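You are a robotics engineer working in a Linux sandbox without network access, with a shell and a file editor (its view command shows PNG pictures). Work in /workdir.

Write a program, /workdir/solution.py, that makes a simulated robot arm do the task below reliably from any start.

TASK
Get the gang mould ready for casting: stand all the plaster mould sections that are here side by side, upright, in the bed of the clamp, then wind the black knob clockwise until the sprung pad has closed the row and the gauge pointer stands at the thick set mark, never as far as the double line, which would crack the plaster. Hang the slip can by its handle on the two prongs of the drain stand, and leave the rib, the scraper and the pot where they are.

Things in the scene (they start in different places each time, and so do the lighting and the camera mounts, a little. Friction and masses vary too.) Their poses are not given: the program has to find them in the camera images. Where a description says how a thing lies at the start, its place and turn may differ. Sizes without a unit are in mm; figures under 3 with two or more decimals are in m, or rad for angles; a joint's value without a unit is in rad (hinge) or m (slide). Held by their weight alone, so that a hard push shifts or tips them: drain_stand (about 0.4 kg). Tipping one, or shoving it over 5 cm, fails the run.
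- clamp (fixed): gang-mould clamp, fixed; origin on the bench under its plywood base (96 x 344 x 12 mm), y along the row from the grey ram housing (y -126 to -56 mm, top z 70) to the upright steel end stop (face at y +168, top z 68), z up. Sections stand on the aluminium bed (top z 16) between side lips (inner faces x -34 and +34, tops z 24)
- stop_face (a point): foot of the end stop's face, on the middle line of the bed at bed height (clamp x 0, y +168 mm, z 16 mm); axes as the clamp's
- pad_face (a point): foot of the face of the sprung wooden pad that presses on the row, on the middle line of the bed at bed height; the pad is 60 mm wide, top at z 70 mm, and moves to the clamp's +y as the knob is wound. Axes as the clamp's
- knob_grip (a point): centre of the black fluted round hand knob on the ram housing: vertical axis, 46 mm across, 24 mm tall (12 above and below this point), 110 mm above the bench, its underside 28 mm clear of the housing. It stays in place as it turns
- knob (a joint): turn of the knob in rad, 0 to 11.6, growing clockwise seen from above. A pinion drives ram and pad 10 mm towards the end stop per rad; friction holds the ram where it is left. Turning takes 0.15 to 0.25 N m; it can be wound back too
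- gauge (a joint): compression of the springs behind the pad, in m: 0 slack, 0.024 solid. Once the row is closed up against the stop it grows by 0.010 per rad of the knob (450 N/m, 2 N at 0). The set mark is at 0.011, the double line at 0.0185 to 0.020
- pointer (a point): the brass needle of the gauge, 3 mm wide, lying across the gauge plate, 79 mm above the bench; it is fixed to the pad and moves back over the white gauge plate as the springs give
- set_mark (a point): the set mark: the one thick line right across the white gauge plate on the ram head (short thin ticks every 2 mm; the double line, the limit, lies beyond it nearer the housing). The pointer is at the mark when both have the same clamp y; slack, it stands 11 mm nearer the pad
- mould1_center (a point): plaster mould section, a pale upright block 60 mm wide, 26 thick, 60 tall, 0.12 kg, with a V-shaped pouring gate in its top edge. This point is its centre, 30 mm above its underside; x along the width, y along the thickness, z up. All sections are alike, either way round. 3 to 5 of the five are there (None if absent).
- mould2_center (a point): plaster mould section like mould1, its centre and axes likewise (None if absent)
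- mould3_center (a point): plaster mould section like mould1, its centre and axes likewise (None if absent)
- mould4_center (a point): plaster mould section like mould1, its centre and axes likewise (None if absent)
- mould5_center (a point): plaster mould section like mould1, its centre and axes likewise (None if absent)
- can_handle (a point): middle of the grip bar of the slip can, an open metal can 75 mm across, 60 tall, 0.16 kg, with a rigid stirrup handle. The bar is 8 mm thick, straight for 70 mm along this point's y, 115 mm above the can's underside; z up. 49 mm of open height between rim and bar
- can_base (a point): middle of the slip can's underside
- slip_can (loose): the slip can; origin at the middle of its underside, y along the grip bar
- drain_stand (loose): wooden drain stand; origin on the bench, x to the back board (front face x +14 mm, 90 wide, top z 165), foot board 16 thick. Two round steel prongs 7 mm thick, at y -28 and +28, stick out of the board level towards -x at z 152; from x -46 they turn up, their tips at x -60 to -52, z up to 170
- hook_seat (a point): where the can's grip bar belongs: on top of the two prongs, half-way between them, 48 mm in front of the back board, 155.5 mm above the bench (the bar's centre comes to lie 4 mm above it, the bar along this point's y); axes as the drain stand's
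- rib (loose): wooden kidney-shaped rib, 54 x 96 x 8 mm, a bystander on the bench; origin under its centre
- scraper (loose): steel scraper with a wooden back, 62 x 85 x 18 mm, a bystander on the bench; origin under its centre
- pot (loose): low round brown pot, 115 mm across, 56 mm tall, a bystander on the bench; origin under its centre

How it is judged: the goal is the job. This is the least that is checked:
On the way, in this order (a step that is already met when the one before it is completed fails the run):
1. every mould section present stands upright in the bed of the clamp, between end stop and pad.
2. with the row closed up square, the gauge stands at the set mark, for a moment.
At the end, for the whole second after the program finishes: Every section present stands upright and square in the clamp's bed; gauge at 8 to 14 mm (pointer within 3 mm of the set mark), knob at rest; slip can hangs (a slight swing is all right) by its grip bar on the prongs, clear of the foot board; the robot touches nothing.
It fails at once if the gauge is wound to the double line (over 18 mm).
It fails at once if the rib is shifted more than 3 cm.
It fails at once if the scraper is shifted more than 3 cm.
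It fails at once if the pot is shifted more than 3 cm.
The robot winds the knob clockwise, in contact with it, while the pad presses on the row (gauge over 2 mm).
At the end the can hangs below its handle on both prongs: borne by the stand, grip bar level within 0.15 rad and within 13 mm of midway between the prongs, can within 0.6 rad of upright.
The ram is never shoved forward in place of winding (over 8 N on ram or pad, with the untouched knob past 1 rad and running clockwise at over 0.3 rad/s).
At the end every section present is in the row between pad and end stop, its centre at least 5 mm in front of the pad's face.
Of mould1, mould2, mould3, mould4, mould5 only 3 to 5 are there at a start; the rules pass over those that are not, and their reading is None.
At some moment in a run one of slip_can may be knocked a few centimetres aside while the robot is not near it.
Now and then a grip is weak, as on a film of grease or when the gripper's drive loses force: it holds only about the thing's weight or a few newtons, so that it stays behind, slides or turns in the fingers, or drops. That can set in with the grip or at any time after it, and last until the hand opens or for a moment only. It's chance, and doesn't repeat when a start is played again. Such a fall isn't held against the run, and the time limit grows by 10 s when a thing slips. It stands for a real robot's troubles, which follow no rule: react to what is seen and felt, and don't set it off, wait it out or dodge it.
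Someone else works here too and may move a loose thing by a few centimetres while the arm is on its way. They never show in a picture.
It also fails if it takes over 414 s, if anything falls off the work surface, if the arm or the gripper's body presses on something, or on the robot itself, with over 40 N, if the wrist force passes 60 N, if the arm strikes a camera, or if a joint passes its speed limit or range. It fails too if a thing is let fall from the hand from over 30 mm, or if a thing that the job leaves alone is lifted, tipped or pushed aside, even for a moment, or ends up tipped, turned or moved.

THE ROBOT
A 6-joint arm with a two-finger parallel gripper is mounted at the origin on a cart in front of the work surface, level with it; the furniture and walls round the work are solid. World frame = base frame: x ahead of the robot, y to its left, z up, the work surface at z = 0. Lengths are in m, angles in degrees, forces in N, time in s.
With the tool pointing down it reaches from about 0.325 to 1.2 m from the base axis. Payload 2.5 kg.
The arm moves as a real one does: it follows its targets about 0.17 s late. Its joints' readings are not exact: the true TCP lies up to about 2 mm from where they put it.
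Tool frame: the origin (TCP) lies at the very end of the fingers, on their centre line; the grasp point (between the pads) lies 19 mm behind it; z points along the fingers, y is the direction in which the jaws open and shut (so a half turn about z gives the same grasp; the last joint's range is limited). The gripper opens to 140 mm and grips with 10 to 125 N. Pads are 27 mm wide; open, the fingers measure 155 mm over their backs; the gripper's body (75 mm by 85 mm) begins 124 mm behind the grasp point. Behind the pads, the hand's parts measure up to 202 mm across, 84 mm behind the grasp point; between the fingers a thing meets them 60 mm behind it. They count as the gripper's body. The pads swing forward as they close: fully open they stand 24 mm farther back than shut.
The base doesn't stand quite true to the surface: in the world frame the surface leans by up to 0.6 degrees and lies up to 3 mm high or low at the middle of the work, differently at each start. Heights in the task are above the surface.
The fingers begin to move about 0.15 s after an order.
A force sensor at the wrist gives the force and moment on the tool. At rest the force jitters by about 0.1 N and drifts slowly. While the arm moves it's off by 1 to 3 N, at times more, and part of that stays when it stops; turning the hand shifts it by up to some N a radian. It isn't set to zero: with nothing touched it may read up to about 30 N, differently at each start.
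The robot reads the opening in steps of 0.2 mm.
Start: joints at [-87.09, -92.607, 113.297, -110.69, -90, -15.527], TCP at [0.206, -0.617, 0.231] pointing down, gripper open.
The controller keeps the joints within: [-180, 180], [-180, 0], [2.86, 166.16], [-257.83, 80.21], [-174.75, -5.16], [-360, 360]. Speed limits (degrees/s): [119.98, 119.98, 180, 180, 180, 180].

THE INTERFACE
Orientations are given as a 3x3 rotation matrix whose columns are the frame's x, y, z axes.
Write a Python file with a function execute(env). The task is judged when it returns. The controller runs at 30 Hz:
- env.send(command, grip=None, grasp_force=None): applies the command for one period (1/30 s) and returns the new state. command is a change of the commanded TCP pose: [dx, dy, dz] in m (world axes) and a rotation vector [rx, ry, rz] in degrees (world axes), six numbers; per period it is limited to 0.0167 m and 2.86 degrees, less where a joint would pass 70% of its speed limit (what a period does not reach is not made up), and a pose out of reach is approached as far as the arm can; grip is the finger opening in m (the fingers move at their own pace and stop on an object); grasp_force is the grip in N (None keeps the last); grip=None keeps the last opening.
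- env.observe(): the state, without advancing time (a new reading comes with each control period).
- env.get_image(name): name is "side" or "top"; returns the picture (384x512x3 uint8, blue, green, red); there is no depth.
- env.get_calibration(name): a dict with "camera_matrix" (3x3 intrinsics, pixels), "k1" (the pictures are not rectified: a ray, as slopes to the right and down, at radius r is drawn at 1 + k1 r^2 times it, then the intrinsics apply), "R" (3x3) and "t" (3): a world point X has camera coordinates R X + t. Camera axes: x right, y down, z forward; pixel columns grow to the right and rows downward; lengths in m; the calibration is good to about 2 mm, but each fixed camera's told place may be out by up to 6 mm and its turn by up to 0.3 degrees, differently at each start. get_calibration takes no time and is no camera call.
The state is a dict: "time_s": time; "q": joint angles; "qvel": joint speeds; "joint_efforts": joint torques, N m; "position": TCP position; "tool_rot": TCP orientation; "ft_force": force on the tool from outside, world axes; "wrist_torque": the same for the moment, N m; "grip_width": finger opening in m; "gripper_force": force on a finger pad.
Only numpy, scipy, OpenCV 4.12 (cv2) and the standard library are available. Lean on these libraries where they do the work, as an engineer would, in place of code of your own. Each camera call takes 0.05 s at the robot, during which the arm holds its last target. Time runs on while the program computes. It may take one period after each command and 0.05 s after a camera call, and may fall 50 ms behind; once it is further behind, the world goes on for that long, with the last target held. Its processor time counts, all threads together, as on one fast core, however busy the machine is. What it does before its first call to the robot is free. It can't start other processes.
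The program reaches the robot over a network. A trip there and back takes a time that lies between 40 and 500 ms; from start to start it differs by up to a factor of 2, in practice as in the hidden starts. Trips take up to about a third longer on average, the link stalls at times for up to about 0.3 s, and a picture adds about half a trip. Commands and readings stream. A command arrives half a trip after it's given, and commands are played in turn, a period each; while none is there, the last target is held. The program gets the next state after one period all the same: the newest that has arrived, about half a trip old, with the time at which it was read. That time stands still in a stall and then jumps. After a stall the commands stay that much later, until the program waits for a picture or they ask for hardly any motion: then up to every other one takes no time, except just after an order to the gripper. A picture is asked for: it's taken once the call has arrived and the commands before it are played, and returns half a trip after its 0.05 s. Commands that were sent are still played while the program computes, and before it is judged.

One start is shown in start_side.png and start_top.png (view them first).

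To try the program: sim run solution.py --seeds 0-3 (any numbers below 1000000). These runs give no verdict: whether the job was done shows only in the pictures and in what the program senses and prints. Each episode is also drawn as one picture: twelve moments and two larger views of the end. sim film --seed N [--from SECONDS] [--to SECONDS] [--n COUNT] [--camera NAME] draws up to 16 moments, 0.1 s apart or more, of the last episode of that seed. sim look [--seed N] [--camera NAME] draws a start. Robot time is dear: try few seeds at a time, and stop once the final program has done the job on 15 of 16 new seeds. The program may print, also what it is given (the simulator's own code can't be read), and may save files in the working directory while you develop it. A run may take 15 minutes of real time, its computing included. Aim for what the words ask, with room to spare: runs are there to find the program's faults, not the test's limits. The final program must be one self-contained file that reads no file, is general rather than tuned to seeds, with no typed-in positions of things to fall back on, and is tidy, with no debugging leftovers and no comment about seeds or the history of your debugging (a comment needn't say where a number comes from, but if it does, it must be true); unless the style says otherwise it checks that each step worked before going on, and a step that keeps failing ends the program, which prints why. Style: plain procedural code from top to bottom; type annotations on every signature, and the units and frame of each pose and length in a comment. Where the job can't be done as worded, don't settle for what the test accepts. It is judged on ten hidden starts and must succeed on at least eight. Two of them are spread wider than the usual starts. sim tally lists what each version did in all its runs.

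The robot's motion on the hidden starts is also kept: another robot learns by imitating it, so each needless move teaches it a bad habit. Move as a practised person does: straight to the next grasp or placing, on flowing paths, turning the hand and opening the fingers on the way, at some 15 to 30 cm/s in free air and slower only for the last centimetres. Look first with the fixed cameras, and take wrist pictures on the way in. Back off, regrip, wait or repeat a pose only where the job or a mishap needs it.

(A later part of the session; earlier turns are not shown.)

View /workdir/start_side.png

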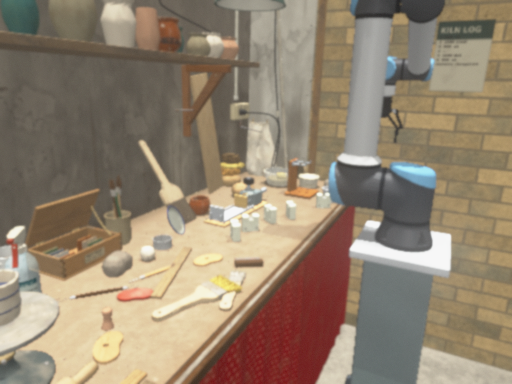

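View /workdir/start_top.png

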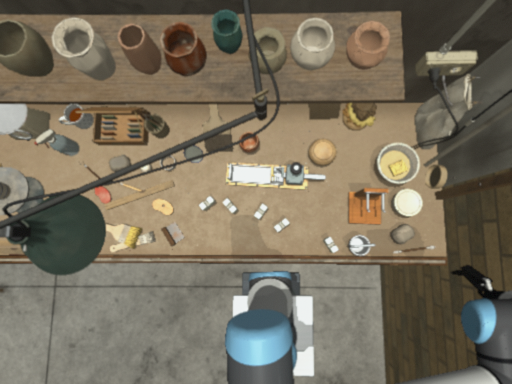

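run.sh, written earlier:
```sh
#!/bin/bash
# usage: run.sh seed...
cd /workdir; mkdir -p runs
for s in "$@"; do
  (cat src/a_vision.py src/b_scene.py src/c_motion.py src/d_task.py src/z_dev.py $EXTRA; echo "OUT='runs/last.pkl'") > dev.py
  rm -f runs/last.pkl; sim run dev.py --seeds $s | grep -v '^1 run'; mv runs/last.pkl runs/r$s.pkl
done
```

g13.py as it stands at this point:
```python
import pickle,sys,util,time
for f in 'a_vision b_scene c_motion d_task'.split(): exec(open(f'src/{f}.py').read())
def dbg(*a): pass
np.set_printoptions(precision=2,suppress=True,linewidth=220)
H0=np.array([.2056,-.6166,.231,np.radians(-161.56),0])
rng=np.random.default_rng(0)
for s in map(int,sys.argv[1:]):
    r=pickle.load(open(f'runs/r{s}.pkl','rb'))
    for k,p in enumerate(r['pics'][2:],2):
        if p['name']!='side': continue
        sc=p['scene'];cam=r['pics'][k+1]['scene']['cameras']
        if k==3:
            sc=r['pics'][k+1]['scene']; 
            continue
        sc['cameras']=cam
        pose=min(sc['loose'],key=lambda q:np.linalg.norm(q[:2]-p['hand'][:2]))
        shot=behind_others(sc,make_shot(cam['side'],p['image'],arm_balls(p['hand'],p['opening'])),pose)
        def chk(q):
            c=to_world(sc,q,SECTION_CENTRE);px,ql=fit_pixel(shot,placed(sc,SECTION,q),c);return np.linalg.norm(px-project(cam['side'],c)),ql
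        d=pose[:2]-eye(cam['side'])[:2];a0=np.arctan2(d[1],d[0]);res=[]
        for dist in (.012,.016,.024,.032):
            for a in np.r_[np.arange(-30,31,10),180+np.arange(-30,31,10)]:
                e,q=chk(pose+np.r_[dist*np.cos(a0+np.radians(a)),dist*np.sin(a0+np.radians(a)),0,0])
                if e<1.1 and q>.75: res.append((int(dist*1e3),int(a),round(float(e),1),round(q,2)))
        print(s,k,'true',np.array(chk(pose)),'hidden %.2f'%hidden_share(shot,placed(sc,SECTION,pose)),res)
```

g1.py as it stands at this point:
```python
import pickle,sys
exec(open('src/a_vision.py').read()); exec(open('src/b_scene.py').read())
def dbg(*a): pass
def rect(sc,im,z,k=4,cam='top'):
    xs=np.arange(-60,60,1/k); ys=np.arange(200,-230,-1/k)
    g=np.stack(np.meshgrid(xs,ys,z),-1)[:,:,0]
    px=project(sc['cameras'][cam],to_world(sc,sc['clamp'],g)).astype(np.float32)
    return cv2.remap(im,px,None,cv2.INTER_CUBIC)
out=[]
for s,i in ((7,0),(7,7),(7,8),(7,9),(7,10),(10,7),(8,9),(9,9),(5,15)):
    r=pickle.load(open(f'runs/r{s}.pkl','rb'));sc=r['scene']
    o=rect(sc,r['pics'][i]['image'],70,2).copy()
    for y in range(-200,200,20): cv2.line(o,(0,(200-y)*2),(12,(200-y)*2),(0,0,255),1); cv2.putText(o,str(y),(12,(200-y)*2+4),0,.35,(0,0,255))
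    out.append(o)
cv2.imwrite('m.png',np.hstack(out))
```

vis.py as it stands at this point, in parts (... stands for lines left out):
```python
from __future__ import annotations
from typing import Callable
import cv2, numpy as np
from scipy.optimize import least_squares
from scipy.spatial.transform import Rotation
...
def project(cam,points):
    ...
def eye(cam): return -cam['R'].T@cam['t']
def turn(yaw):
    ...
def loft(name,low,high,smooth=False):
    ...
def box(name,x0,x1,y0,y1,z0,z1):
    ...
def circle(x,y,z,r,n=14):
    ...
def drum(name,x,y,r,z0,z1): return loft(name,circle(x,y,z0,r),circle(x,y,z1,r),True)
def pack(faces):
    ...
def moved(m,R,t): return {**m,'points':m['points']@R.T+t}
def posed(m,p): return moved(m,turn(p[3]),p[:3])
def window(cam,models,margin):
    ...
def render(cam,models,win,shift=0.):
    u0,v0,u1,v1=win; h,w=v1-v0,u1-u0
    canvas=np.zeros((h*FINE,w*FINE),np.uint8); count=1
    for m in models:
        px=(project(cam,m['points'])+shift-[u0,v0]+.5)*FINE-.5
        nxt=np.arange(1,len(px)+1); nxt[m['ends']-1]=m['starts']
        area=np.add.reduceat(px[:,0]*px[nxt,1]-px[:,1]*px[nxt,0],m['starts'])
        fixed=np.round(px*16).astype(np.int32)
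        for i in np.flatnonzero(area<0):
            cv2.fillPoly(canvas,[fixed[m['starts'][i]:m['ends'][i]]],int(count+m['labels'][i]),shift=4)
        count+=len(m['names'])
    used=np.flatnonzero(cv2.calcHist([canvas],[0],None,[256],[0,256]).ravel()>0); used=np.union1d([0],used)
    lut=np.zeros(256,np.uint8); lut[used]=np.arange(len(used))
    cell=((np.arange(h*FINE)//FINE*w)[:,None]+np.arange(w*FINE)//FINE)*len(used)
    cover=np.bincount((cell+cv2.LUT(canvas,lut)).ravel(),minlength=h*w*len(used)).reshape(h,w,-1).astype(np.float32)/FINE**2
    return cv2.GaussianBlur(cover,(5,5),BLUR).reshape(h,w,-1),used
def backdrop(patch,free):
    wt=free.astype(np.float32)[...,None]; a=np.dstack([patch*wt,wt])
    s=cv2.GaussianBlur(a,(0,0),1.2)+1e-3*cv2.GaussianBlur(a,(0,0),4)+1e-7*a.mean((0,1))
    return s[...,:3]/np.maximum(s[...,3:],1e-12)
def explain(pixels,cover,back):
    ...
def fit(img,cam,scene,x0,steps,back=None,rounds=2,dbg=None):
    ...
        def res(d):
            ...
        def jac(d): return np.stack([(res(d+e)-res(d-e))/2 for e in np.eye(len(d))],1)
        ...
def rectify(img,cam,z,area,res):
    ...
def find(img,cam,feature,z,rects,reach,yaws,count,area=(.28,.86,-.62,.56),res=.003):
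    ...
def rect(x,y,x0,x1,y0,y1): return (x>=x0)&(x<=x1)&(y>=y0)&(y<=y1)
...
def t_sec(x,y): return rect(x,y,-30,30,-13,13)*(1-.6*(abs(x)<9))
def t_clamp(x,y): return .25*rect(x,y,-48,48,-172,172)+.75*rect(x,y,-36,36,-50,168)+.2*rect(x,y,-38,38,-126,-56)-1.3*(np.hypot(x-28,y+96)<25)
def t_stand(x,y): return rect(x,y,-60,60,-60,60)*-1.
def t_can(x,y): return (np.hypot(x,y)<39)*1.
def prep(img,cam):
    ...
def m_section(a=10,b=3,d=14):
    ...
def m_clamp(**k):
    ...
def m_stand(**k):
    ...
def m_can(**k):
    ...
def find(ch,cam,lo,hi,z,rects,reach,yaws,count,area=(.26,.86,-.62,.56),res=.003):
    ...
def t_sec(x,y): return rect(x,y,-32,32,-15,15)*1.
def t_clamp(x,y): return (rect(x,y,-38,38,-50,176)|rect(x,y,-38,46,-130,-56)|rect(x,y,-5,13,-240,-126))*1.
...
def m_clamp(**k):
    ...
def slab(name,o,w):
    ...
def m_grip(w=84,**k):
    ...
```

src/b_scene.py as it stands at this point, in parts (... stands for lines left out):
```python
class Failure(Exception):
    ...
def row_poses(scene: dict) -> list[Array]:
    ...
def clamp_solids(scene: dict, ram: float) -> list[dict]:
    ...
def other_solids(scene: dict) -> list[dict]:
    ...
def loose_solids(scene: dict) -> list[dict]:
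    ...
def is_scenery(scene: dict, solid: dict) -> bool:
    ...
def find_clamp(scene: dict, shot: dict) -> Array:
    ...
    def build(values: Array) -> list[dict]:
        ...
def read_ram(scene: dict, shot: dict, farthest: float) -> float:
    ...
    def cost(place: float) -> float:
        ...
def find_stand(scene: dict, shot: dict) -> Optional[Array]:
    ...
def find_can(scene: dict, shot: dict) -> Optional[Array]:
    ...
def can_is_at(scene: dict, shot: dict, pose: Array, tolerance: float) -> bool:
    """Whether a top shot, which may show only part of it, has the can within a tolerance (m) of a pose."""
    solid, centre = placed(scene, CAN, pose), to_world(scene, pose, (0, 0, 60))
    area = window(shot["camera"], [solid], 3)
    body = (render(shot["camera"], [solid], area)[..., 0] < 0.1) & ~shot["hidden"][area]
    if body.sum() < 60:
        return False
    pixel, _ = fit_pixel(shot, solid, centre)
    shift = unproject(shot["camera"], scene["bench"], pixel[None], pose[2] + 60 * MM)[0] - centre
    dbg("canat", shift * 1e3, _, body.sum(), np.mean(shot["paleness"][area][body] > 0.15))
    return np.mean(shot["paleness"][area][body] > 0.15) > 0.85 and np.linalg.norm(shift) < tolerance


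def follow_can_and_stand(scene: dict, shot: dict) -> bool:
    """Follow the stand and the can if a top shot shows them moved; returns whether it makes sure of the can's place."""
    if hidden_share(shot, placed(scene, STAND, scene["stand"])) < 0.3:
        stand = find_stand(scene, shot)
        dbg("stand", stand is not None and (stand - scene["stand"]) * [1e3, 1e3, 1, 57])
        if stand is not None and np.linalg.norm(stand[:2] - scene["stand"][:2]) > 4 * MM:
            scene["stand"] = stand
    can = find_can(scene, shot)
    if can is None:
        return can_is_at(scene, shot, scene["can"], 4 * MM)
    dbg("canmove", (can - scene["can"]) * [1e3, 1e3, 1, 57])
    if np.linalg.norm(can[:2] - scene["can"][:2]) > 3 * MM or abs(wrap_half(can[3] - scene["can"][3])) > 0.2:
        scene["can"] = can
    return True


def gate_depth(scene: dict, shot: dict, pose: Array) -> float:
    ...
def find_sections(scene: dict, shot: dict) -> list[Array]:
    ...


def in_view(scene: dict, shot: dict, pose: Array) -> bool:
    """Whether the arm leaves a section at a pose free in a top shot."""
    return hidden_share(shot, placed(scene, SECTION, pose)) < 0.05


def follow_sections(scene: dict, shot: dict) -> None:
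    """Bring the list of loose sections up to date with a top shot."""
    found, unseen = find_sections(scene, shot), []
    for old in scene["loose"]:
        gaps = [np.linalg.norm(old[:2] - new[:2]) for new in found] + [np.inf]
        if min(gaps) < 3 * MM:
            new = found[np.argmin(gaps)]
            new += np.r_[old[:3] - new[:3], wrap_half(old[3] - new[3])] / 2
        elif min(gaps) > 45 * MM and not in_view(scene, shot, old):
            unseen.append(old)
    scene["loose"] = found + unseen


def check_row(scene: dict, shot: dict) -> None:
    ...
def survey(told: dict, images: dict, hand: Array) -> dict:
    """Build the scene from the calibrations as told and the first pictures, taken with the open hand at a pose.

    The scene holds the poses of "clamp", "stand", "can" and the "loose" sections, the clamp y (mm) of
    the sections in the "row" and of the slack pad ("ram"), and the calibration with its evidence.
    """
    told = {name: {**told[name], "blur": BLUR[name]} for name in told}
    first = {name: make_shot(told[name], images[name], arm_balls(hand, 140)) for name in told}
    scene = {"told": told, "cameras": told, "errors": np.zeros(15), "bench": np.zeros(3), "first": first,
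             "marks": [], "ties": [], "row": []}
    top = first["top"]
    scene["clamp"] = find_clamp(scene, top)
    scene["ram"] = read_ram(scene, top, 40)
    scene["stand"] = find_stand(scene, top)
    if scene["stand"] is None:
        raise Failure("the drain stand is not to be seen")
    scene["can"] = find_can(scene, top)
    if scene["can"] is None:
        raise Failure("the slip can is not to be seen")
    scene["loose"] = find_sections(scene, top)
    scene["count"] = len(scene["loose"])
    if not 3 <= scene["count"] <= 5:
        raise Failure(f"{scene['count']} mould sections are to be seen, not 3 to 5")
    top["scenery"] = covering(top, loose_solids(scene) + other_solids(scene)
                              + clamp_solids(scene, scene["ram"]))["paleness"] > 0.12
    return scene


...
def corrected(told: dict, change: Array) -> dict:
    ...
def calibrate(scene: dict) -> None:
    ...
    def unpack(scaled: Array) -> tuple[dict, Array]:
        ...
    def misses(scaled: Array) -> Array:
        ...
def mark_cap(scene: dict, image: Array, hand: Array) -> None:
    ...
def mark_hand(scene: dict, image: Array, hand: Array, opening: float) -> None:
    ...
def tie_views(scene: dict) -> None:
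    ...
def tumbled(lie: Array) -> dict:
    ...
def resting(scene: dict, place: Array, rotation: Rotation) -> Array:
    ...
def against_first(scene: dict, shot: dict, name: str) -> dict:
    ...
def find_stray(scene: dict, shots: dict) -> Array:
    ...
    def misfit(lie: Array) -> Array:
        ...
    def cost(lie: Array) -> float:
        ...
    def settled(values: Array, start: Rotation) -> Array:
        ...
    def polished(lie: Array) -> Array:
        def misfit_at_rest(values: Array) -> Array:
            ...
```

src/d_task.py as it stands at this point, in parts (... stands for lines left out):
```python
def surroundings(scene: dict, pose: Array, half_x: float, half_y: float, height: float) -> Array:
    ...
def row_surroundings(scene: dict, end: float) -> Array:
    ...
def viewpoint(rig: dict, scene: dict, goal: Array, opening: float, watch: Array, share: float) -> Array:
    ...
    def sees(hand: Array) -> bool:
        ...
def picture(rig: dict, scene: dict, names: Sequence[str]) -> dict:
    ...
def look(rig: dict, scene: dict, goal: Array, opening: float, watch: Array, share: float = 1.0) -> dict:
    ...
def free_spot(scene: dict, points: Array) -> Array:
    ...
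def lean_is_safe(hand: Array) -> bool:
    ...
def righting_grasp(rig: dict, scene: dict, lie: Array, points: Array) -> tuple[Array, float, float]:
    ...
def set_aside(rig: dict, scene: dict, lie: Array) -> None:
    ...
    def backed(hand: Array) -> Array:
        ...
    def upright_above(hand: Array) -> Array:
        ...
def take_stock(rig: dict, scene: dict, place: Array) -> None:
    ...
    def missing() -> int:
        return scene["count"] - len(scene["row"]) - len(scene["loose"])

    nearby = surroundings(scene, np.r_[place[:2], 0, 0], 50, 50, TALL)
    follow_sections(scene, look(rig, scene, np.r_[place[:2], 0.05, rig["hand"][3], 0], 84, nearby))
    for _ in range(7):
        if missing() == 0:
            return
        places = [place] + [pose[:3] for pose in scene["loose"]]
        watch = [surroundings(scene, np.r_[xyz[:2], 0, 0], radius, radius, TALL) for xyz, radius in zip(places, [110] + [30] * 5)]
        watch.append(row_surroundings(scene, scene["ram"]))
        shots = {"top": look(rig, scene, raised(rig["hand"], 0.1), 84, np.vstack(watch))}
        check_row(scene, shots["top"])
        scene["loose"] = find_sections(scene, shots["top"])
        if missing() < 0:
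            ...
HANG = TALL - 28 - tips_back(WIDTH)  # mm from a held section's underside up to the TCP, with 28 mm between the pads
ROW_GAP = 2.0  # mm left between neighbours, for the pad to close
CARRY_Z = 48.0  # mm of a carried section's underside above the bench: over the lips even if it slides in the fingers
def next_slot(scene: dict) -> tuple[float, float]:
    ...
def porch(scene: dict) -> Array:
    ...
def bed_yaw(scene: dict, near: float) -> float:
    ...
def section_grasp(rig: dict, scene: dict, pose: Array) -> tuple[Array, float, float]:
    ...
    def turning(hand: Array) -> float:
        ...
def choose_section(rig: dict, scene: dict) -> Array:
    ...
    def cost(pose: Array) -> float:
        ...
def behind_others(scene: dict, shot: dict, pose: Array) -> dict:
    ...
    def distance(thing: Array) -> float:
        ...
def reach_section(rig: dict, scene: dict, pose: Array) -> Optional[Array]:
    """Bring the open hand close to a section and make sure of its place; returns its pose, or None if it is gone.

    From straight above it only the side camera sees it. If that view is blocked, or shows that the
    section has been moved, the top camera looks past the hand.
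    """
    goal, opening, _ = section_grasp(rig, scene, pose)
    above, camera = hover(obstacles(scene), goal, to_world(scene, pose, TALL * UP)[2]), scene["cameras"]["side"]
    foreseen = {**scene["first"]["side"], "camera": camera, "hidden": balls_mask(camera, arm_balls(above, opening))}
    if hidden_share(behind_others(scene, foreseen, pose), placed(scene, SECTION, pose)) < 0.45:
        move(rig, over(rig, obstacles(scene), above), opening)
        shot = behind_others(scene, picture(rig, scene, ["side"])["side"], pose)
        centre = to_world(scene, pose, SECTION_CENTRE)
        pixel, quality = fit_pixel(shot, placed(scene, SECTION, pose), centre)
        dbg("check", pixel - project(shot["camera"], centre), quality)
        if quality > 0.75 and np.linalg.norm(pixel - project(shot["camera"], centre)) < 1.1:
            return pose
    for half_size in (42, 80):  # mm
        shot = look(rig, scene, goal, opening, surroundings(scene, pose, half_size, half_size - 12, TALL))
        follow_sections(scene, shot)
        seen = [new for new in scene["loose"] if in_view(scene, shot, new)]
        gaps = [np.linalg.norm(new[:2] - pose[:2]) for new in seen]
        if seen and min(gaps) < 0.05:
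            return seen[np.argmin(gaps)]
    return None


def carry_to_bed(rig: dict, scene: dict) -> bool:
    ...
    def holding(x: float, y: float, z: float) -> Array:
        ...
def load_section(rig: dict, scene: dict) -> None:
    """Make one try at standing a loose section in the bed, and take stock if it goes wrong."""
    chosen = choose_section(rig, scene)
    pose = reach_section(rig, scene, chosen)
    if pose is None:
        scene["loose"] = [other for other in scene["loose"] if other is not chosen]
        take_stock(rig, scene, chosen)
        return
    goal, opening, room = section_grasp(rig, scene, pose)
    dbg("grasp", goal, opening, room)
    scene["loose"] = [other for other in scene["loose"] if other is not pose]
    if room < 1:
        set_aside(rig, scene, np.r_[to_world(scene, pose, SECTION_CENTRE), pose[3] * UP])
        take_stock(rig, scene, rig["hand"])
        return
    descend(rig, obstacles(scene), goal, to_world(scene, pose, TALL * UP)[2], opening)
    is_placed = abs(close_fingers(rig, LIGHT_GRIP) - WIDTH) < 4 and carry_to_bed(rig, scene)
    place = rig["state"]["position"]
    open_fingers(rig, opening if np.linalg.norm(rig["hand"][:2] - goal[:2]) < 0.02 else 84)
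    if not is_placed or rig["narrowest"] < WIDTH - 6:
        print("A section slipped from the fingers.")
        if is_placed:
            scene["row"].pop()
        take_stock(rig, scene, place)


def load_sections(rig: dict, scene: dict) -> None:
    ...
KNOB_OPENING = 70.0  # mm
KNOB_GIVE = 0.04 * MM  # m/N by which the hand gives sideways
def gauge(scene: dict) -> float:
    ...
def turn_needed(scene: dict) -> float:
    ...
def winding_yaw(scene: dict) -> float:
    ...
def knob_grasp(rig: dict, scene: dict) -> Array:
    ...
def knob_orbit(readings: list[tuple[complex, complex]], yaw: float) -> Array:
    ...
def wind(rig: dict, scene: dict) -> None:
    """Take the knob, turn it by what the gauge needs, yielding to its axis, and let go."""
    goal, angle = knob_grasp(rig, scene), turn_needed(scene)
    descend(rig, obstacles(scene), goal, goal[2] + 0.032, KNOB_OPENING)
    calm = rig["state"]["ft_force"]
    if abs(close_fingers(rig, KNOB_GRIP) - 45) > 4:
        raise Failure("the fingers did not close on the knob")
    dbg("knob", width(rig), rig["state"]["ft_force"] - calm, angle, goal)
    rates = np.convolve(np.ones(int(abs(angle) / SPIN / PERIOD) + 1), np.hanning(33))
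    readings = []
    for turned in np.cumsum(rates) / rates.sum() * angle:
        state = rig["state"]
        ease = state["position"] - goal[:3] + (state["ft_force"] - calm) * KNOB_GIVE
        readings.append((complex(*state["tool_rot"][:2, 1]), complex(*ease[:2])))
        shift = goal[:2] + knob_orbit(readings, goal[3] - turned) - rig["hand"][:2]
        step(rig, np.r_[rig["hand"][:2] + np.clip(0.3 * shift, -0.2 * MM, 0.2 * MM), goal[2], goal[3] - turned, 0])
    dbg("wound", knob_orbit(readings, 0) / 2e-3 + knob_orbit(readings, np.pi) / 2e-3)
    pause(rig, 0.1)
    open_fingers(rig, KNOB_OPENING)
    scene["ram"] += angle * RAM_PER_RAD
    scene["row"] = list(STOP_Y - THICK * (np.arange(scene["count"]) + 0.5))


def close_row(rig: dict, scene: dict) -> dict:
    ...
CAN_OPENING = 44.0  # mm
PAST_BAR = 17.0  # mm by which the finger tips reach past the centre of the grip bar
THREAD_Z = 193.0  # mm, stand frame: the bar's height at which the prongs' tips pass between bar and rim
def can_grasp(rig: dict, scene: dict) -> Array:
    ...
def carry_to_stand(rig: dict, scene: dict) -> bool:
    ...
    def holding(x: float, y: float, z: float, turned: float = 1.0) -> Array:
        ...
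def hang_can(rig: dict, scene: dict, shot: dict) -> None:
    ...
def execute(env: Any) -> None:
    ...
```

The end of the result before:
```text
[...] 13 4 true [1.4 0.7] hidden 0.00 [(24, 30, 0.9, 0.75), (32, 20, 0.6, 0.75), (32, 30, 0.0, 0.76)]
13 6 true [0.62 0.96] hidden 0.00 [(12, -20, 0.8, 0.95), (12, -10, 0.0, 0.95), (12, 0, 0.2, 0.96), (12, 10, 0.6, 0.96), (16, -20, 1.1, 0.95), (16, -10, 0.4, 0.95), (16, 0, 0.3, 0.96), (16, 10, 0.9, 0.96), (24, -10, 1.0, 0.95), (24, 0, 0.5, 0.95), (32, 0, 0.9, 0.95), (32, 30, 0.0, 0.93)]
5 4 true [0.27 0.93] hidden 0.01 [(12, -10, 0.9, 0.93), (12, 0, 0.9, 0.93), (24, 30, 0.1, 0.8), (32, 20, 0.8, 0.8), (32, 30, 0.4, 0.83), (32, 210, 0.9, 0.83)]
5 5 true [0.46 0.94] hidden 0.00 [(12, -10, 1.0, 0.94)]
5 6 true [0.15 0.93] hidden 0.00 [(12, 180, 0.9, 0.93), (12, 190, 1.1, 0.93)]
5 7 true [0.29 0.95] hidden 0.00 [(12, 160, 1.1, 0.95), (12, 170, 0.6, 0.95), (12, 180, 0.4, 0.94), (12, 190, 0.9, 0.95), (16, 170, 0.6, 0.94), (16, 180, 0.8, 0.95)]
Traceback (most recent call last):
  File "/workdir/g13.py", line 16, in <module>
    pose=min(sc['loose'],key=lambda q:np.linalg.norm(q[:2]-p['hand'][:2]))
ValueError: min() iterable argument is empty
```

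```bash
cd /workdir && export OMP_NUM_THREADS=1 OPENBLAS_NUM_THREADS=1; cat > g14.py <<'E'
import pickle,sys,util,time
for f in 'a_vision b_scene c_motion d_task'.split(): exec(open(f'src/{f}.py').read())
def dbg(*a): pass
np.set_printoptions(precision=2,suppress=True,linewidth=220)
H0=np.array([.2056,-.6166,.231,np.radians(-161.56),0])
out=[]
for s in map(int,sys.argv[1:]):
    r=pickle.load(open(f'runs/r{s}.pkl','rb'))
    for k,p in enumerate(r['pics'][3:],3):
        if p['name']!='side' or not p['scene']['loose']: continue
        sc=p['scene'];cam=r['pics'][k+1]['scene']['cameras']
        if k==3: continue
        sc['cameras']=cam;sc['bench']=r['pics'][k+1]['scene']['bench']
        pose=min(sc['loose'],key=lambda q:np.linalg.norm(q[:2]-p['hand'][:2]))
        shot=behind_others(sc,make_shot(cam['side'],p['image'],arm_balls(p['hand'],p['opening'])),pose)
        first=behind_others(sc,make_shot(cam['side'],r['pics'][1]['image'],arm_balls(H0,140)),pose)
        c=to_world(sc,pose,SECTION_CENTRE);so=placed(sc,SECTION,pose)
        def chk(sh):
            px,ql=fit_pixel(sh,so,c);return np.r_[px-project(cam['side'],c),ql]
        print(s,k,chk(first),chk(shot),'hid %.2f %.2f'%(hidden_share(first,so),hidden_share(shot,so)))
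        u,v=project(cam['side'],c).astype(int);A=(slice(v-20,v+20),slice(u-20,u+20))
        pal=lambda sh:cv2.cvtColor(np.clip(sh['paleness'][A]*300+100,0,255).astype(np.uint8),cv2.COLOR_GRAY2BGR)
        out.append(cv2.resize(np.vstack([r['pics'][1]['image'][A],p['image'][A],pal(first),pal(shot)]),None,fx=3.5,fy=3.5,interpolation=cv2.INTER_NEAREST))
cv2.imwrite('m.png',np.hstack(out))
E
python3 g14.py 7 8 9 10 13 5
```

View /workdir/m.png

```text
7 4 [0.15 0.12 0.88] [ 0.37 -0.31  0.95] hid 0.00 0.00
7 5 [-0.13 -0.07  0.89] [-0.03 -0.48  0.95] hid 0.00 0.05
8 5 [-0.15  0.11  0.92] [-0.4  -0.61  0.83] hid 0.00 0.00
8 6 [ 0.19 -0.04  0.86] [ 0.31 -0.39  0.88] hid 0.00 0.00
8 7 [ 0.17 -0.12  0.95] [ 0.07 -0.7   0.95] hid 0.00 0.00
9 4 [-0.02 -0.03  0.93] [ 4.9  -0.34  0.88] hid 0.21 0.21
9 6 [-0.04  0.33  0.91] [-0.09 -0.06  0.92] hid 0.00 0.00
9 7 [-0.19 -0.06  0.96] [-0.13 -0.15  0.97] hid 0.00 0.06
10 4 [ 0.09 -0.02  0.93] [ 0.02 -0.3   0.91] hid 0.00 0.00
10 5 [ 0.27 -0.03  0.93] [ 0.26 -0.09  0.94] hid 0.00 0.00
13 4 [0.16 0.06 0.91] [-1.14 -0.58  0.69] hid 0.00 0.00
13 6 [-0.04 -0.21  0.94] [ 0.19 -0.56  0.96] hid 0.00 0.00
5 4 [0.   0.12 0.91] [ 0.1  -0.26  0.93] hid 0.00 0.01
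5 5 [0.06 0.12 0.9 ] [ 0.46 -0.22  0.94] hid 0.00 0.00
5 6 [-0.3   0.05  0.71] [0.   0.   0.93] hid 0.00 0.00
5 7 [-0.21 -0.07  0.83] [-0.05  0.3   0.95] hid 0.00 0.00
5 10 [-2.48  0.45  0.83] [0.16 0.42 0.94] hid 0.00 0.00
5 13 [ 0.15 -0.71  0.7 ] [0.03 0.03 0.93] hid 0.00 0.00
```

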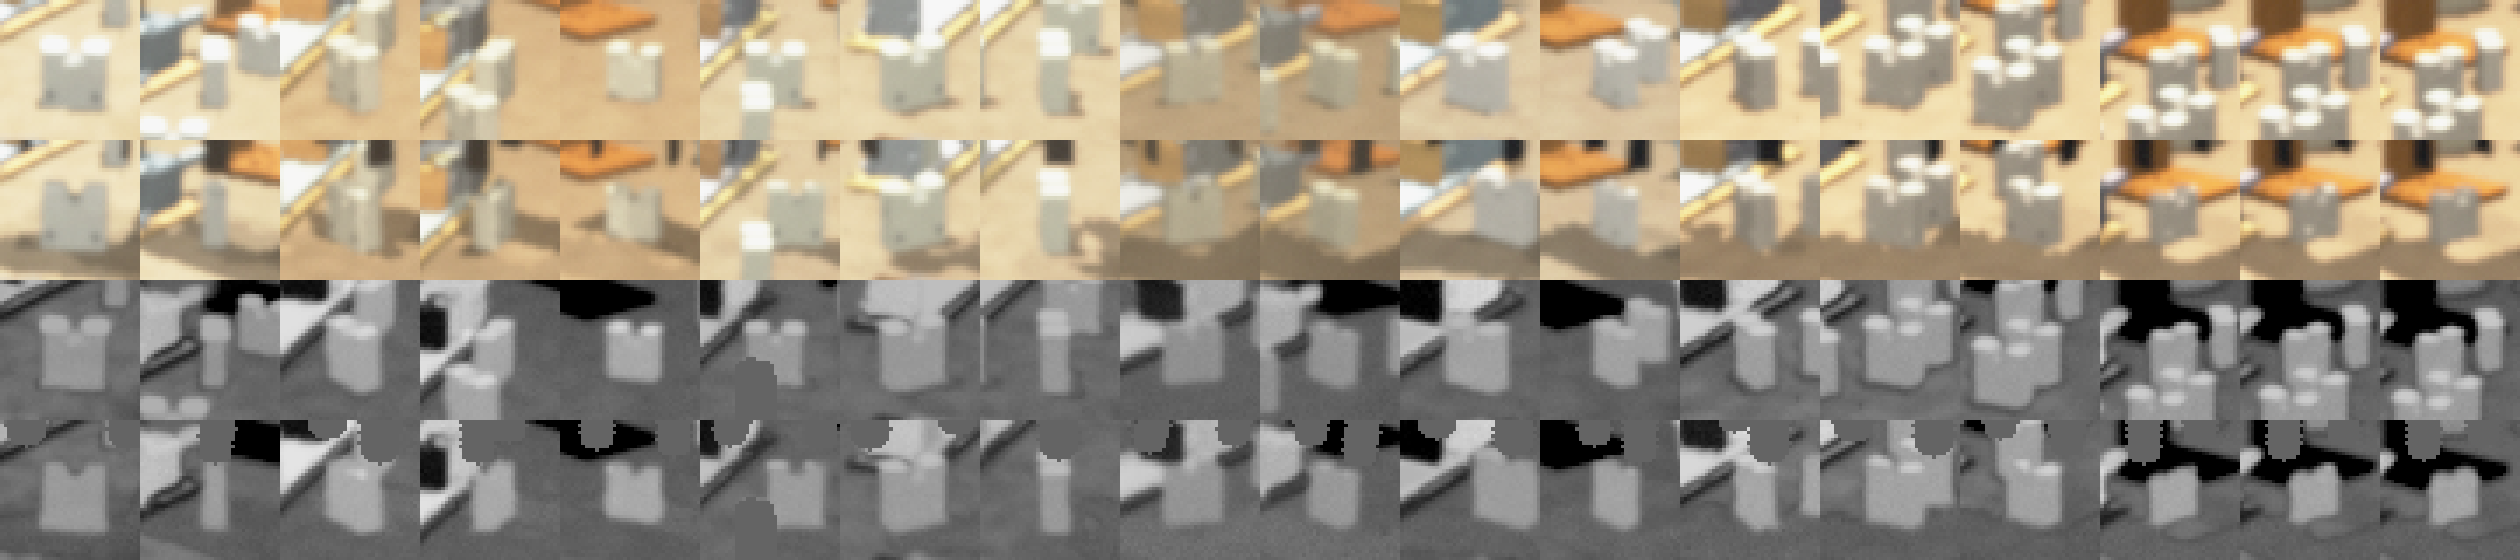

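```bash
cd /workdir && export OMP_NUM_THREADS=1 OPENBLAS_NUM_THREADS=1; cat > g15.py <<'E'
import pickle,sys,util,time
for f in 'a_vision b_scene c_motion d_task'.split(): exec(open(f'src/{f}.py').read())
def dbg(*a): pass
np.set_printoptions(precision=2,suppress=True,linewidth=220)
def offset(scene,shot,pose):
    solid=placed(scene,SECTION,pose); solid={**solid,'colours':0*solid['colours']}
    tone=np.clip(shot['paleness'],LO,HI)[...,None].repeat(3,2)*400
    c=to_world(scene,pose,SECTION_CENTRE)
    px,q=fit_pixel({**shot,'colour':tone},solid,c)
    return np.r_[px-project(shot['camera'],c),q]
LO,HI=float(sys.argv[1]),float(sys.argv[2])
T=[];F=[]
for s in (7,8,9,10,13,5,3):
    r=pickle.load(open(f'runs/r{s}.pkl','rb'))
    for k,p in enumerate(r['pics'][3:],3):
        if p['name']!='side' or not p['scene']['loose']: continue
        sc=r['pics'][k+1]['scene'];cam=sc['cameras']
        if k==3: continue
        sc={**p['scene'],'cameras':cam,'bench':sc['bench']}
        pose=min(sc['loose'],key=lambda q:np.linalg.norm(q[:2]-p['hand'][:2]))
        shot=behind_others(sc,make_shot(cam['side'],p['image'],arm_balls(p['hand'],p['opening'])),pose)
        t=offset(sc,shot,pose);res=[]
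        if (s,k) not in ((9,4),(13,4)):
          T.append(t)
          d=pose[:2]-eye(cam['side'])[:2];a0=np.arctan2(d[1],d[0])
          for dist in (.016,.024,.032):
            for a in np.arange(0,360,10):
                o=offset(sc,shot,pose+np.r_[dist*np.cos(a0+np.radians(a)),dist*np.sin(a0+np.radians(a)),0,0]);F.append(o)
                if np.hypot(*o[:2])<.8 and o[2]>.6: res.append((int(dist*1e3),int(a),round(float(np.hypot(*o[:2])),1),round(float(o[2]),2)))
        print(s,k,t,res)
T=np.array(T);print(T.mean(0),T.std(0))
E
python3 g15.py -0.1 0.3; python3 g15.py -0.02 0.16
```

```text
7 4 [-0.07  0.66  0.91] []
7 5 [0.23 0.31 0.95] [(16, 180, 0.7, 0.95), (16, 250, 0.2, 0.62), (32, 120, 0.7, 0.88), (32, 130, 0.4, 0.88), (32, 250, 0.5, 0.93), (32, 260, 0.7, 0.93)]
8 5 [ 0.2  -0.28  0.85] []
8 6 [-0.38  0.04  0.88] []
8 7 [-0.1  -0.19  0.97] []
9 4 [ 5.83 -0.34  0.93] []
9 6 [ 0.29 -0.4   0.84] []
9 7 [ 0.35 -1.13  0.8 ] [(32, 60, 0.1, 0.95), (32, 120, 0.8, 0.95), (32, 130, 0.6, 0.96), (32, 280, 0.7, 0.91), (32, 290, 0.3, 0.91)]
10 4 [0.16 0.26 0.93] []
10 5 [ 0.24 -0.7   0.93] [(16, 0, 0.4, 0.94), (16, 350, 0.5, 0.94)]
13 4 [ 4.29 -1.31  0.53] []
13 6 [ 0.23 -0.13  0.96] []
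5 4 [-0.06 -0.78  0.83] []
5 5 [ 0.66 -0.65  0.85] []
5 6 [-0.7  -1.11  0.83] [(16, 0, 0.8, 0.83), (16, 10, 0.4, 0.83)]
5 7 [-0.09  0.75  0.84] [(16, 170, 0.7, 0.82), (16, 180, 0.1, 0.82)]
5 10 [-0.05  0.81  0.83] [(16, 170, 0.8, 0.82), (16, 180, 0.0, 0.8), (16, 190, 0.7, 0.82)]
5 13 [-0.03  0.78  0.81] [(16, 170, 0.6, 0.8), (16, 180, 0.3, 0.8), (16, 190, 0.8, 0.8), (24, 180, 0.8, 0.8)]
3 4 [-0.47  0.4   0.96] []
3 5 [0.26 0.31 0.96] []
3 6 [-0.04  0.39  0.95] []
3 7 [-0.19  0.5   0.95] []
[ 0.02 -0.01  0.89] [0.31 0.61 0.06]
7 4 [-0.14  0.65  0.92] []
7 5 [0.17 0.51 0.94] [(24, 100, 0.8, 0.89), (32, 120, 0.4, 0.9), (32, 130, 0.4, 0.9), (32, 260, 0.6, 0.92), (32, 280, 0.6, 0.92), (32, 290, 0.4, 0.93), (32, 300, 0.5, 0.93)]
8 5 [0.2  0.1  0.87] []
8 6 [-0.11  0.15  0.91] []
8 7 [-0.03 -0.16  0.95] []
9 4 [ 5.95 -0.24  0.92] []
9 6 [ 0.34 -0.19  0.91] []
9 7 [ 0.4  -0.85  0.92] [(32, 120, 0.3, 0.92), (32, 250, 0.4, 0.87), (32, 260, 0.0, 0.87), (32, 270, 0.4, 0.87), (32, 280, 0.2, 0.87), (32, 290, 0.3, 0.87)]
10 4 [0.1  0.2  0.92] []
10 5 [ 0.23 -0.37  0.92] [(16, 0, 0.8, 0.94)]
13 4 [ 8.77 -1.41  0.88] []
13 6 [0.2  0.02 0.94] []
5 4 [ 0.04 -0.4   0.89] []
5 5 [ 0.49 -0.46  0.9 ] []
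5 6 [-0.41 -0.7   0.89] [(16, 0, 0.7, 0.89)]
5 7 [-0.1   0.6   0.81] [(16, 180, 0.7, 0.8)]
5 10 [0.13 0.67 0.81] [(16, 180, 0.5, 0.8)]
5 13 [-0.16  0.8   0.8 ] [(16, 170, 0.8, 0.78), (16, 180, 0.3, 0.78), (16, 190, 0.6, 0.78)]
3 4 [-0.45  0.16  0.95] []
3 5 [0.18 0.21 0.94] []
3 6 [-0.03  0.29  0.93] []
3 7 [-0.2   0.6   0.93] [(16, 170, 0.7, 0.93), (16, 180, 0.5, 0.93)]
[0.04 0.09 0.9 ] [0.24 0.46 0.05]
```

```bash
cd /workdir && export OMP_NUM_THREADS=1 OPENBLAS_NUM_THREADS=1; cat > g16.py <<'E'
import pickle,sys,util,time
for f in 'a_vision b_scene c_motion d_task'.split(): exec(open(f'src/{f}.py').read())
def dbg(*a): pass
np.set_printoptions(precision=2,suppress=True,linewidth=220)
H0=np.array([.2056,-.6166,.231,np.radians(-161.56),0])
def change(scene,first,shot,pose,shift=(0,0)):
    cam=shot['camera'];solid=placed(scene,SECTION,pose);area=window(cam,[solid],4)
    share=render(cam,[solid],area)[...,0]
    near=cv2.dilate((share<.5).astype(np.uint8),np.ones((3,3),np.uint8))>0
    near&=cv2.erode((share<.5).astype(np.uint8),np.ones((3,3),np.uint8))==0
    others=covering({**first,'hidden':first['hidden']|shot['hidden']},[placed(scene,SECTION,q) for q in scene['gone']])['hidden']
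    m=near&~others[area]
    now=cv2.warpAffine(shot['paleness'],np.float32([[1,0,shift[0]],[0,1,shift[1]]]),(512,384))
    a,b=[np.clip(cv2.GaussianBlur(x,(0,0),.7),-.02,.16)[area] for x in (first['paleness'],now)]
    gy,gx=np.gradient(a)
    sol=np.linalg.lstsq(np.c_[gx[m],gy[m],np.ones(m.sum()),a[m]],(b-a)[m],rcond=None)[0]
    return np.r_[-sol[:2],np.corrcoef(a[m],b[m])[0,1],m.sum()/near.sum()]
for s in (7,8,9,10,13,5,3):
    r=pickle.load(open(f'runs/r{s}.pkl','rb'))
    L0=r['pics'][4]['scene']['loose']+[r['pics'][3]['hand'][:4]*[1,1,0,1]]
    for k,p in enumerate(r['pics'][3:],3):
        if p['name']!='side' or not p['scene']['loose']: continue
        sc=r['pics'][k+1]['scene'];cam=sc['cameras']
        if k==3: continue
        sc={**p['scene'],'cameras':cam,'bench':sc['bench']}
        pose=min(sc['loose'],key=lambda q:np.linalg.norm(q[:2]-p['hand'][:2]))
        sc['gone']=[q for q in L0 if min(np.linalg.norm(q[:2]-o[:2]) for o in sc['loose'])>.01]
        shot=behind_others(sc,make_shot(cam['side'],p['image'],arm_balls(p['hand'],p['opening'])),pose)
        first=make_shot(cam['side'],r['pics'][1]['image'],arm_balls(H0,140))
        print(s,k,change(sc,first,shot,pose),*[change(sc,first,shot,pose,sh)[:3] for sh in ((0,1.3),(0,-1.3),(4,2))])
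E
python3 g16.py
```

```text
7 4 [-0.13  1.07  0.23  1.  ] [-0.12  1.35 -0.25] [-0.11  0.24  0.8 ] [ 1.46  0.77 -0.37]
7 5 [0.27 1.   0.56 0.84] [0.34 1.82 0.28] [ 0.22 -0.06  0.67] [1.57 0.91 0.16]
8 5 [0.2  0.57 0.71 1.  ] [0.28 1.24 0.2 ] [ 0.15 -0.8   0.79] [1.08 0.01 0.25]
8 6 [-0.17  0.98  0.61  0.68] [-0.31  1.62  0.13] [-0.15 -0.2   0.86] [-0.14  1.44 -0.45]
8 7 [-0.03  0.71  0.63  1.  ] [-0.04  1.44 -0.15] [ 0.02 -0.58  0.82] [ 1.12  1.   -0.17]
9 4 [ 1.25  0.29 -0.06  0.77] [ 1.18  0.69 -0.28] [ 1.23 -0.09  0.1 ] [ 0.67  0.25 -0.33]
9 6 [0.   0.23 0.99 1.  ] [-0.07  1.29  0.82] [ 0.   -0.92  0.92] [1.5  0.5  0.21]
9 7 [ 0.06 -0.02  0.98  0.67] [0.1  1.33 0.77] [ 0.07 -1.15  0.87] [1.57 0.15 0.39]
10 4 [-0.05  0.56  0.92  1.  ] [-0.1   1.45  0.61] [-0.05 -0.61  0.9 ] [1.56 1.03 0.05]
10 5 [-0.01  0.06  0.99  1.  ] [0.1  1.32 0.54] [ 0.04 -0.97  0.74] [1.   0.88 0.1 ]
13 4 [ 1.04 -1.12  0.54  1.  ] [ 1.24 -0.84  0.55] [ 0.85 -1.26  0.48] [ 1.39 -0.82  0.18]
13 6 [0.02 0.73 0.81 0.68] [0.07 1.47 0.23] [-0.03 -0.46  0.89] [1.38 0.75 0.12]
5 4 [0.01 0.4  0.94 0.93] [0.08 1.45 0.56] [-0.03 -0.63  0.92] [1.33 0.36 0.37]
5 5 [0.21 0.55 0.94 1.  ] [0.54 1.2  0.56] [ 0.08 -0.39  0.96] [1.49 0.62 0.22]
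5 6 [0.36 0.24 0.98 0.67] [-0.03  1.48  0.86] [ 0.4  -0.44  0.97] [ 0.6  -0.07 -0.31]
5 7 [-0.11  0.41  0.14  0.71] [-0.12  0.27  0.01] [-0.12  0.48  0.86] [ 0.65  0.3  -0.24]
5 10 [-6.02 -1.73  0.33  0.06] [-5.63 -1.76  0.39] [-4.96 -1.03  0.05] [-15.34  -5.02   0.56]
5 13 [ 0.11 -0.91  1.    0.07] [ 0.16 -1.32  1.  ] [-0.01  0.1   0.17] [ 0.21 -1.74  1.  ]
3 4 [-0.27  1.12  0.59  0.73] [-0.38  1.46  0.06] [-0.27 -0.08  0.91] [ 0.8   0.58 -0.44]
3 5 [-0.04  0.79  0.43  0.73] [-0.06  1.33 -0.11] [-0.04 -0.54  0.7 ] [ 1.12  1.54 -0.14]
3 6 [-0.14  1.17  0.49  0.97] [-0.12  1.76  0.03] [-0.1  -0.08  0.83] [ 1.2   1.21 -0.12]
3 7 [-0.2   1.47  0.19  0.78] [-0.15  2.08 -0.17] [-0.15  0.16  0.8 ] [ 1.13  1.34 -0.41]
```

```bash
cd /workdir && export OMP_NUM_THREADS=1 OPENBLAS_NUM_THREADS=1; cat > g17.py <<'E'
import pickle,sys,util,time
for f in 'a_vision b_scene c_motion d_task'.split(): exec(open(f'src/{f}.py').read())
def dbg(*a): pass
np.set_printoptions(precision=2,suppress=True,linewidth=220)
def offset(scene,shot,pose):
    solid=placed(scene,SECTION,pose); c=to_world(scene,pose,SECTION_CENTRE)
    px,q=fit_pixel(shot,solid,c)
    area=window(shot['camera'],[solid],3);body=(render(shot['camera'],[solid],area)[...,0]<.15)&~shot['hidden'][area]
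    P=shot['paleness'][area][body]
    return np.r_[px-project(shot['camera'],c)+[0,.3],q,np.mean(P>.5*np.percentile(P,70)) if len(P) else 0,np.median(P) if len(P) else 0]
T=[];n=0;N=0
for s in (7,8,9,10,13,5,3):
    r=pickle.load(open(f'runs/r{s}.pkl','rb'))
    for k,p in enumerate(r['pics'][3:],3):
        if p['name']!='side' or not p['scene']['loose']: continue
        sc=r['pics'][k+1]['scene'];cam=sc['cameras']
        if k==3: continue
        sc={**p['scene'],'cameras':cam,'bench':sc['bench']}
        pose=min(sc['loose'],key=lambda q:np.linalg.norm(q[:2]-p['hand'][:2]))
        shot=behind_others(sc,make_shot(cam['side'],p['image'],arm_balls(p['hand'],p['opening'])),pose)
        t=offset(sc,shot,pose);res=[]
        if (s,k) not in ((9,4),(13,4)):
          T.append(t)
          d=pose[:2]-eye(cam['side'])[:2];a0=np.arctan2(d[1],d[0])
          for dist in (.016,.024,.032):
            for a in np.arange(0,360,10):
                o=offset(sc,shot,pose+np.r_[dist*np.cos(a0+np.radians(a)),dist*np.sin(a0+np.radians(a)),0,0]);N+=1
                if np.hypot(*o[:2])<.9 and o[2]>.75: res.append((int(dist*1e3),int(a),round(float(o[3]),2),round(float(o[4]),2)));n+=o[3]>.95 and o[4]>.08
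        print(s,k,t,res)
T=np.array(T);print(T.mean(0),T.std(0),n,N)
E
python3 g17.py
```

```text
7 4 [ 0.37 -0.01  0.95  1.    0.18] []
7 5 [-0.03 -0.18  0.95  1.    0.18] [(16, 310, 0.58, 0.11), (24, 330, 0.59, 0.11), (32, 290, 0.48, 0.01), (32, 300, 0.47, 0.01), (32, 310, 0.54, 0.01), (32, 320, 0.55, 0.02)]
8 5 [-0.4  -0.31  0.83  1.    0.23] [(16, 10, 0.96, 0.23), (16, 220, 0.86, 0.23), (24, 70, 0.59, 0.19), (24, 80, 0.56, 0.16), (24, 90, 0.53, 0.14), (24, 100, 0.51, 0.13), (24, 110, 0.51, 0.12), (24, 120, 0.54, 0.15), (24, 130, 0.59, 0.18), (24, 220, 0.72, 0.23), (24, 230, 0.7, 0.23), (32, 50, 0.61, 0.2), (32, 60, 0.55, 0.15), (32, 110, 0.38, 0.02), (32, 120, 0.4, 0.03), (32, 130, 0.43, 0.04), (32, 220, 0.64, 0.22)]
8 6 [ 0.31 -0.09  0.88  1.    0.23] [(24, 130, 0.7, 0.21), (32, 140, 0.62, 0.18), (32, 150, 0.72, 0.21), (32, 320, 0.54, 0.15), (32, 330, 0.67, 0.22)]
8 7 [ 0.07 -0.4   0.95  1.    0.23] [(16, 0, 0.99, 0.23)]
9 4 [ 4.9  -0.04  0.88  0.71  0.18] []
9 6 [-0.09  0.24  0.92  1.    0.19] [(24, 110, 0.62, 0.18), (24, 120, 0.62, 0.17), (32, 130, 0.56, 0.16)]
9 7 [-0.13  0.15  0.97  1.    0.18] [(32, 60, 0.83, 0.02), (32, 70, 0.79, 0.02), (32, 310, 0.59, 0.03)]
10 4 [0.02 0.   0.91 1.   0.16] [(16, 270, 0.76, 0.15), (16, 280, 0.75, 0.16), (16, 290, 0.79, 0.16), (16, 300, 0.8, 0.16), (32, 310, 0.6, 0.15)]
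10 5 [0.26 0.21 0.94 1.   0.17] [(16, 230, 0.82, 0.17), (16, 240, 0.78, 0.17), (24, 120, 0.55, 0.12), (24, 210, 0.8, 0.17), (24, 230, 0.69, 0.17), (24, 240, 0.66, 0.16), (32, 130, 0.45, 0.05), (32, 220, 0.65, 0.16)]
13 4 [-1.14 -0.28  0.69  0.49  0.07] []
13 6 [ 0.19 -0.26  0.96  1.    0.2 ] [(16, 0, 1.0, 0.2), (16, 240, 0.75, 0.2), (16, 260, 0.71, 0.2), (16, 270, 0.71, 0.2), (16, 280, 0.72, 0.2), (16, 290, 0.73, 0.2), (16, 300, 0.74, 0.2), (16, 350, 0.99, 0.2), (24, 230, 0.66, 0.2), (24, 240, 0.59, 0.16), (24, 250, 0.58, 0.16), (24, 320, 0.7, 0.2), (32, 30, 0.71, 0.19), (32, 220, 0.57, 0.16), (32, 320, 0.57, 0.15)]
5 4 [0.1  0.04 0.93 1.   0.22] [(16, 50, 0.71, 0.21), (16, 60, 0.66, 0.21), (16, 80, 0.59, 0.18), (16, 90, 0.57, 0.18), (16, 250, 0.66, 0.21), (16, 270, 0.62, 0.19), (16, 280, 0.62, 0.2), (16, 290, 0.66, 0.21), (24, 30, 0.78, 0.22), (24, 40, 0.66, 0.21), (24, 50, 0.59, 0.19), (24, 60, 0.51, 0.12), (24, 70, 0.44, 0.06), (24, 80, 0.39, 0.02), (24, 110, 0.37, 0.02), (24, 300, 0.45, 0.08), (32, 30, 0.69, 0.21)]
5 5 [0.46 0.08 0.94 1.   0.21] [(24, 230, 0.85, 0.21), (24, 250, 0.84, 0.21), (24, 260, 0.85, 0.21), (32, 230, 0.78, 0.2), (32, 240, 0.78, 0.2), (32, 250, 0.79, 0.2)]
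5 6 [0.   0.3  0.93 1.   0.2 ] [(16, 220, 0.79, 0.2), (16, 230, 0.78, 0.2), (16, 240, 0.78, 0.2), (16, 250, 0.72, 0.2), (24, 210, 0.73, 0.2)]
5 7 [-0.05  0.6   0.95  0.99  0.22] [(16, 170, 0.92, 0.22), (16, 180, 0.93, 0.22), (16, 270, 0.68, 0.21), (24, 120, 0.59, 0.17), (24, 130, 0.66, 0.19), (24, 140, 0.73, 0.21), (24, 180, 0.88, 0.22), (32, 140, 0.59, 0.16), (32, 270, 0.39, 0.02), (32, 280, 0.4, 0.02)]
5 10 [0.16 0.72 0.94 0.98 0.21] [(16, 170, 0.89, 0.21), (16, 180, 0.93, 0.21), (16, 190, 0.92, 0.21), (24, 30, 0.67, 0.21), (24, 110, 0.55, 0.14), (24, 120, 0.59, 0.18), (24, 130, 0.62, 0.19), (24, 180, 0.87, 0.21), (32, 130, 0.54, 0.14), (32, 140, 0.61, 0.18), (32, 250, 0.38, 0.01), (32, 260, 0.38, 0.01), (32, 270, 0.38, 0.01), (32, 280, 0.4, 0.02), (32, 290, 0.43, 0.04)]
5 13 [0.03 0.33 0.93 0.98 0.21] [(16, 170, 0.94, 0.21), (16, 180, 0.93, 0.21), (16, 190, 0.92, 0.21), (24, 40, 0.64, 0.19), (32, 130, 0.57, 0.13), (32, 140, 0.63, 0.18), (32, 260, 0.4, 0.01), (32, 270, 0.4, 0.01), (32, 280, 0.41, 0.01)]
3 4 [0.   0.3  0.93 1.   0.24] []
3 5 [0.13 0.21 0.94 1.   0.25] [(24, 320, 0.68, 0.24), (24, 330, 0.75, 0.24)]
3 6 [0.   0.3  0.93 1.   0.25] [(32, 180, 0.91, 0.25)]
3 7 [0.12 0.17 0.97 1.   0.25] [(16, 10, 0.97, 0.25), (16, 350, 0.98, 0.25), (24, 50, 0.6, 0.18), (24, 300, 0.55, 0.19), (24, 320, 0.69, 0.24), (32, 40, 0.54, 0.15), (32, 310, 0.45, 0.09), (32, 320, 0.55, 0.19), (32, 330, 0.65, 0.24)]
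[0.08 0.12 0.93 1.   0.21] [0.19 0.28 0.03 0.01 0.03] 6 2160
```

```bash
cd /workdir && export OMP_NUM_THREADS=1 OPENBLAS_NUM_THREADS=1; python3 - <<'E'
def sub(p,a,b):
    s=open(p).read(); assert s.count(a)==1,(p,a,s.count(a)); open(p,'w').write(s.replace(a,b))
A,B,C,D=[f'src/{f}.py' for f in 'a_vision b_scene c_motion d_task'.split()]
sub(A,'''def backdrop(''','''def pale_share(shot: dict, solid: dict, level: float) -> float:
    """The share of a placed shape's visible pixels that are paler than a level; 0 if too few are visible."""
    area = window(shot["camera"], [solid], 3)
    body = (render(shot["camera"], [solid], area)[..., 0] < 0.12) & ~shot["hidden"][area]
    return float(np.mean(shot["paleness"][area][body] > level)) if body.sum() > 40 else 0.0


def backdrop(''')
s=open(B).read();a=s.index('    area = window(shot["camera"], [solid], 3)\n    body');b=s.index('def follow_can_and_stand')
s=s[:a]+'''    dbg("canpale", pale_share(shot, solid, 0.15))
    if pale_share(shot, solid, 0.15) < 0.85:
        return False
    pixel, _ = fit_pixel(shot, solid, centre)
    shift = unproject(shot["camera"], scene["bench"], pixel[None], pose[2] + 60 * MM)[0] - centre
    dbg("canat", shift * 1e3, _)
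    return np.linalg.norm(shift) < tolerance


'''+s[b:]
s=s.replace('''def follow_sections(''','''def section_is_at(scene: dict, shot: dict, pose: Array) -> bool:
    """Whether a side shot, taken with the hand above it, has a section at a pose."""
    solid, centre = placed(scene, SECTION, pose), to_world(scene, pose, SECTION_CENTRE)
    pixel, quality = fit_pixel(shot, solid, centre)
    miss = pixel - project(shot["camera"], centre) + [0, 0.25]  # in the hand's shadow it seems a little higher
    dbg("check", miss, quality, pale_share(shot, solid, 0.09))
    return quality > 0.75 and np.linalg.norm(miss) < 0.9 and pale_share(shot, solid, 0.09) > 0.94


def follow_sections(''')
s=s.replace('''    scene["loose"] = found + unseen
''','''    scene["loose"], scene["just_seen"] = found + unseen, found
''')
s=s.replace('''"marks": [], "ties": [], "row": []}''','''"marks": [], "ties": [], "row": [], "just_seen": []}''')
open(B,'w').write(s)
sub(D,'''        centre = to_world(scene, pose, SECTION_CENTRE)
        pixel, quality = fit_pixel(shot, placed(scene, SECTION, pose), centre)
        dbg("check", pixel - project(shot["camera"], centre), quality)
        if quality > 0.75 and np.linalg.norm(pixel - project(shot["camera"], centre)) < 1.1:
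''','''        if section_is_at(scene, shot, pose):
''')
sub(D,'''    goal, opening, _ = section_grasp(rig, scene, pose)
    above,''','''    if any(pose is seen for seen in scene["just_seen"]) and np.linalg.norm(pose[:2] - rig["hand"][:2]) < 0.16:
        return pose
    goal, opening, _ = section_grasp(rig, scene, pose)
    above,''')
sub(D,'''    scene["loose"] = [other for other in scene["loose"] if other is not pose]
''','''    scene["loose"], scene["just_seen"] = [other for other in scene["loose"] if other is not pose], []
''')
sub(D,'''        scene["loose"] = find_sections(scene, shots["top"])
''','''        scene["loose"] = scene["just_seen"] = find_sections(scene, shots["top"])
''')
sub(D,'''close_fingers(rig, KNOB_GRIP) - 45''','''close_fingers(rig, 10) - 45''')
sub(D,'''        state = rig["state"]
        ease''','''        state, rig["grip"] = rig["state"], min(rig["grip"] + 0.4, KNOB_GRIP)  # tightens as the hand finds the axis
        ease''')
E
./run.sh 11 12 14 15
```

```text
seed 11: ran (80.39 s, 1.91 s of it while the program computed)
  peaks (forces smoothed over 0.04 s; joint_speed as a share of its limit): {'wrist_N': 15.88, 'joint_speed': 0.56}; upsets: ['slip_can knocked at 24.2 s']
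  printed:
    The gauge reads 10.1 mm.
    Done: 5 sections are clamped and the can hangs on the stand.
seed 11 drawn, picture: /workdir/pics/film_53_11.png
seed 12: ran (58.2 s, 1.74 s of it while the program computed)
  peaks (forces smoothed over 0.04 s; joint_speed as a share of its limit): {'wrist_N': 19.52, 'joint_speed': 0.54}; upsets: ['slip_can knocked at 9.0 s']
  printed:
    The gauge reads 12.0 mm.
    Done: 5 sections are clamped and the can hangs on the stand.
seed 12 drawn, picture: /workdir/pics/film_54_12.png
seed 14: ran (67.69 s, 2.04 s of it while the program computed)
  peaks (forces smoothed over 0.04 s; joint_speed as a share of its limit): {'wrist_N': 18.51, 'joint_speed': 0.44}; upsets: ['slip_can knocked at 17.3 s']
  printed:
    The gauge reads 10.7 mm.
    The can slipped from the fingers or does not hang.
    Done: 5 sections are clamped and the can hangs on the stand.
seed 14 drawn, picture: /workdir/pics/film_55_14.png
seed 15: ran (47.58 s, 1.7 s of it while the program computed)
  peaks (forces smoothed over 0.04 s; joint_speed as a share of its limit): {'wrist_N': 40.7, 'joint_speed': 0.59}; upsets: ['slip_can knocked at 25.3 s']
  printed:
    The gauge reads 11.8 mm.
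    Stopped: the slip can is not to be seen standing anywhere.
seed 15 drawn, picture: /workdir/pics/film_56_15.png
```

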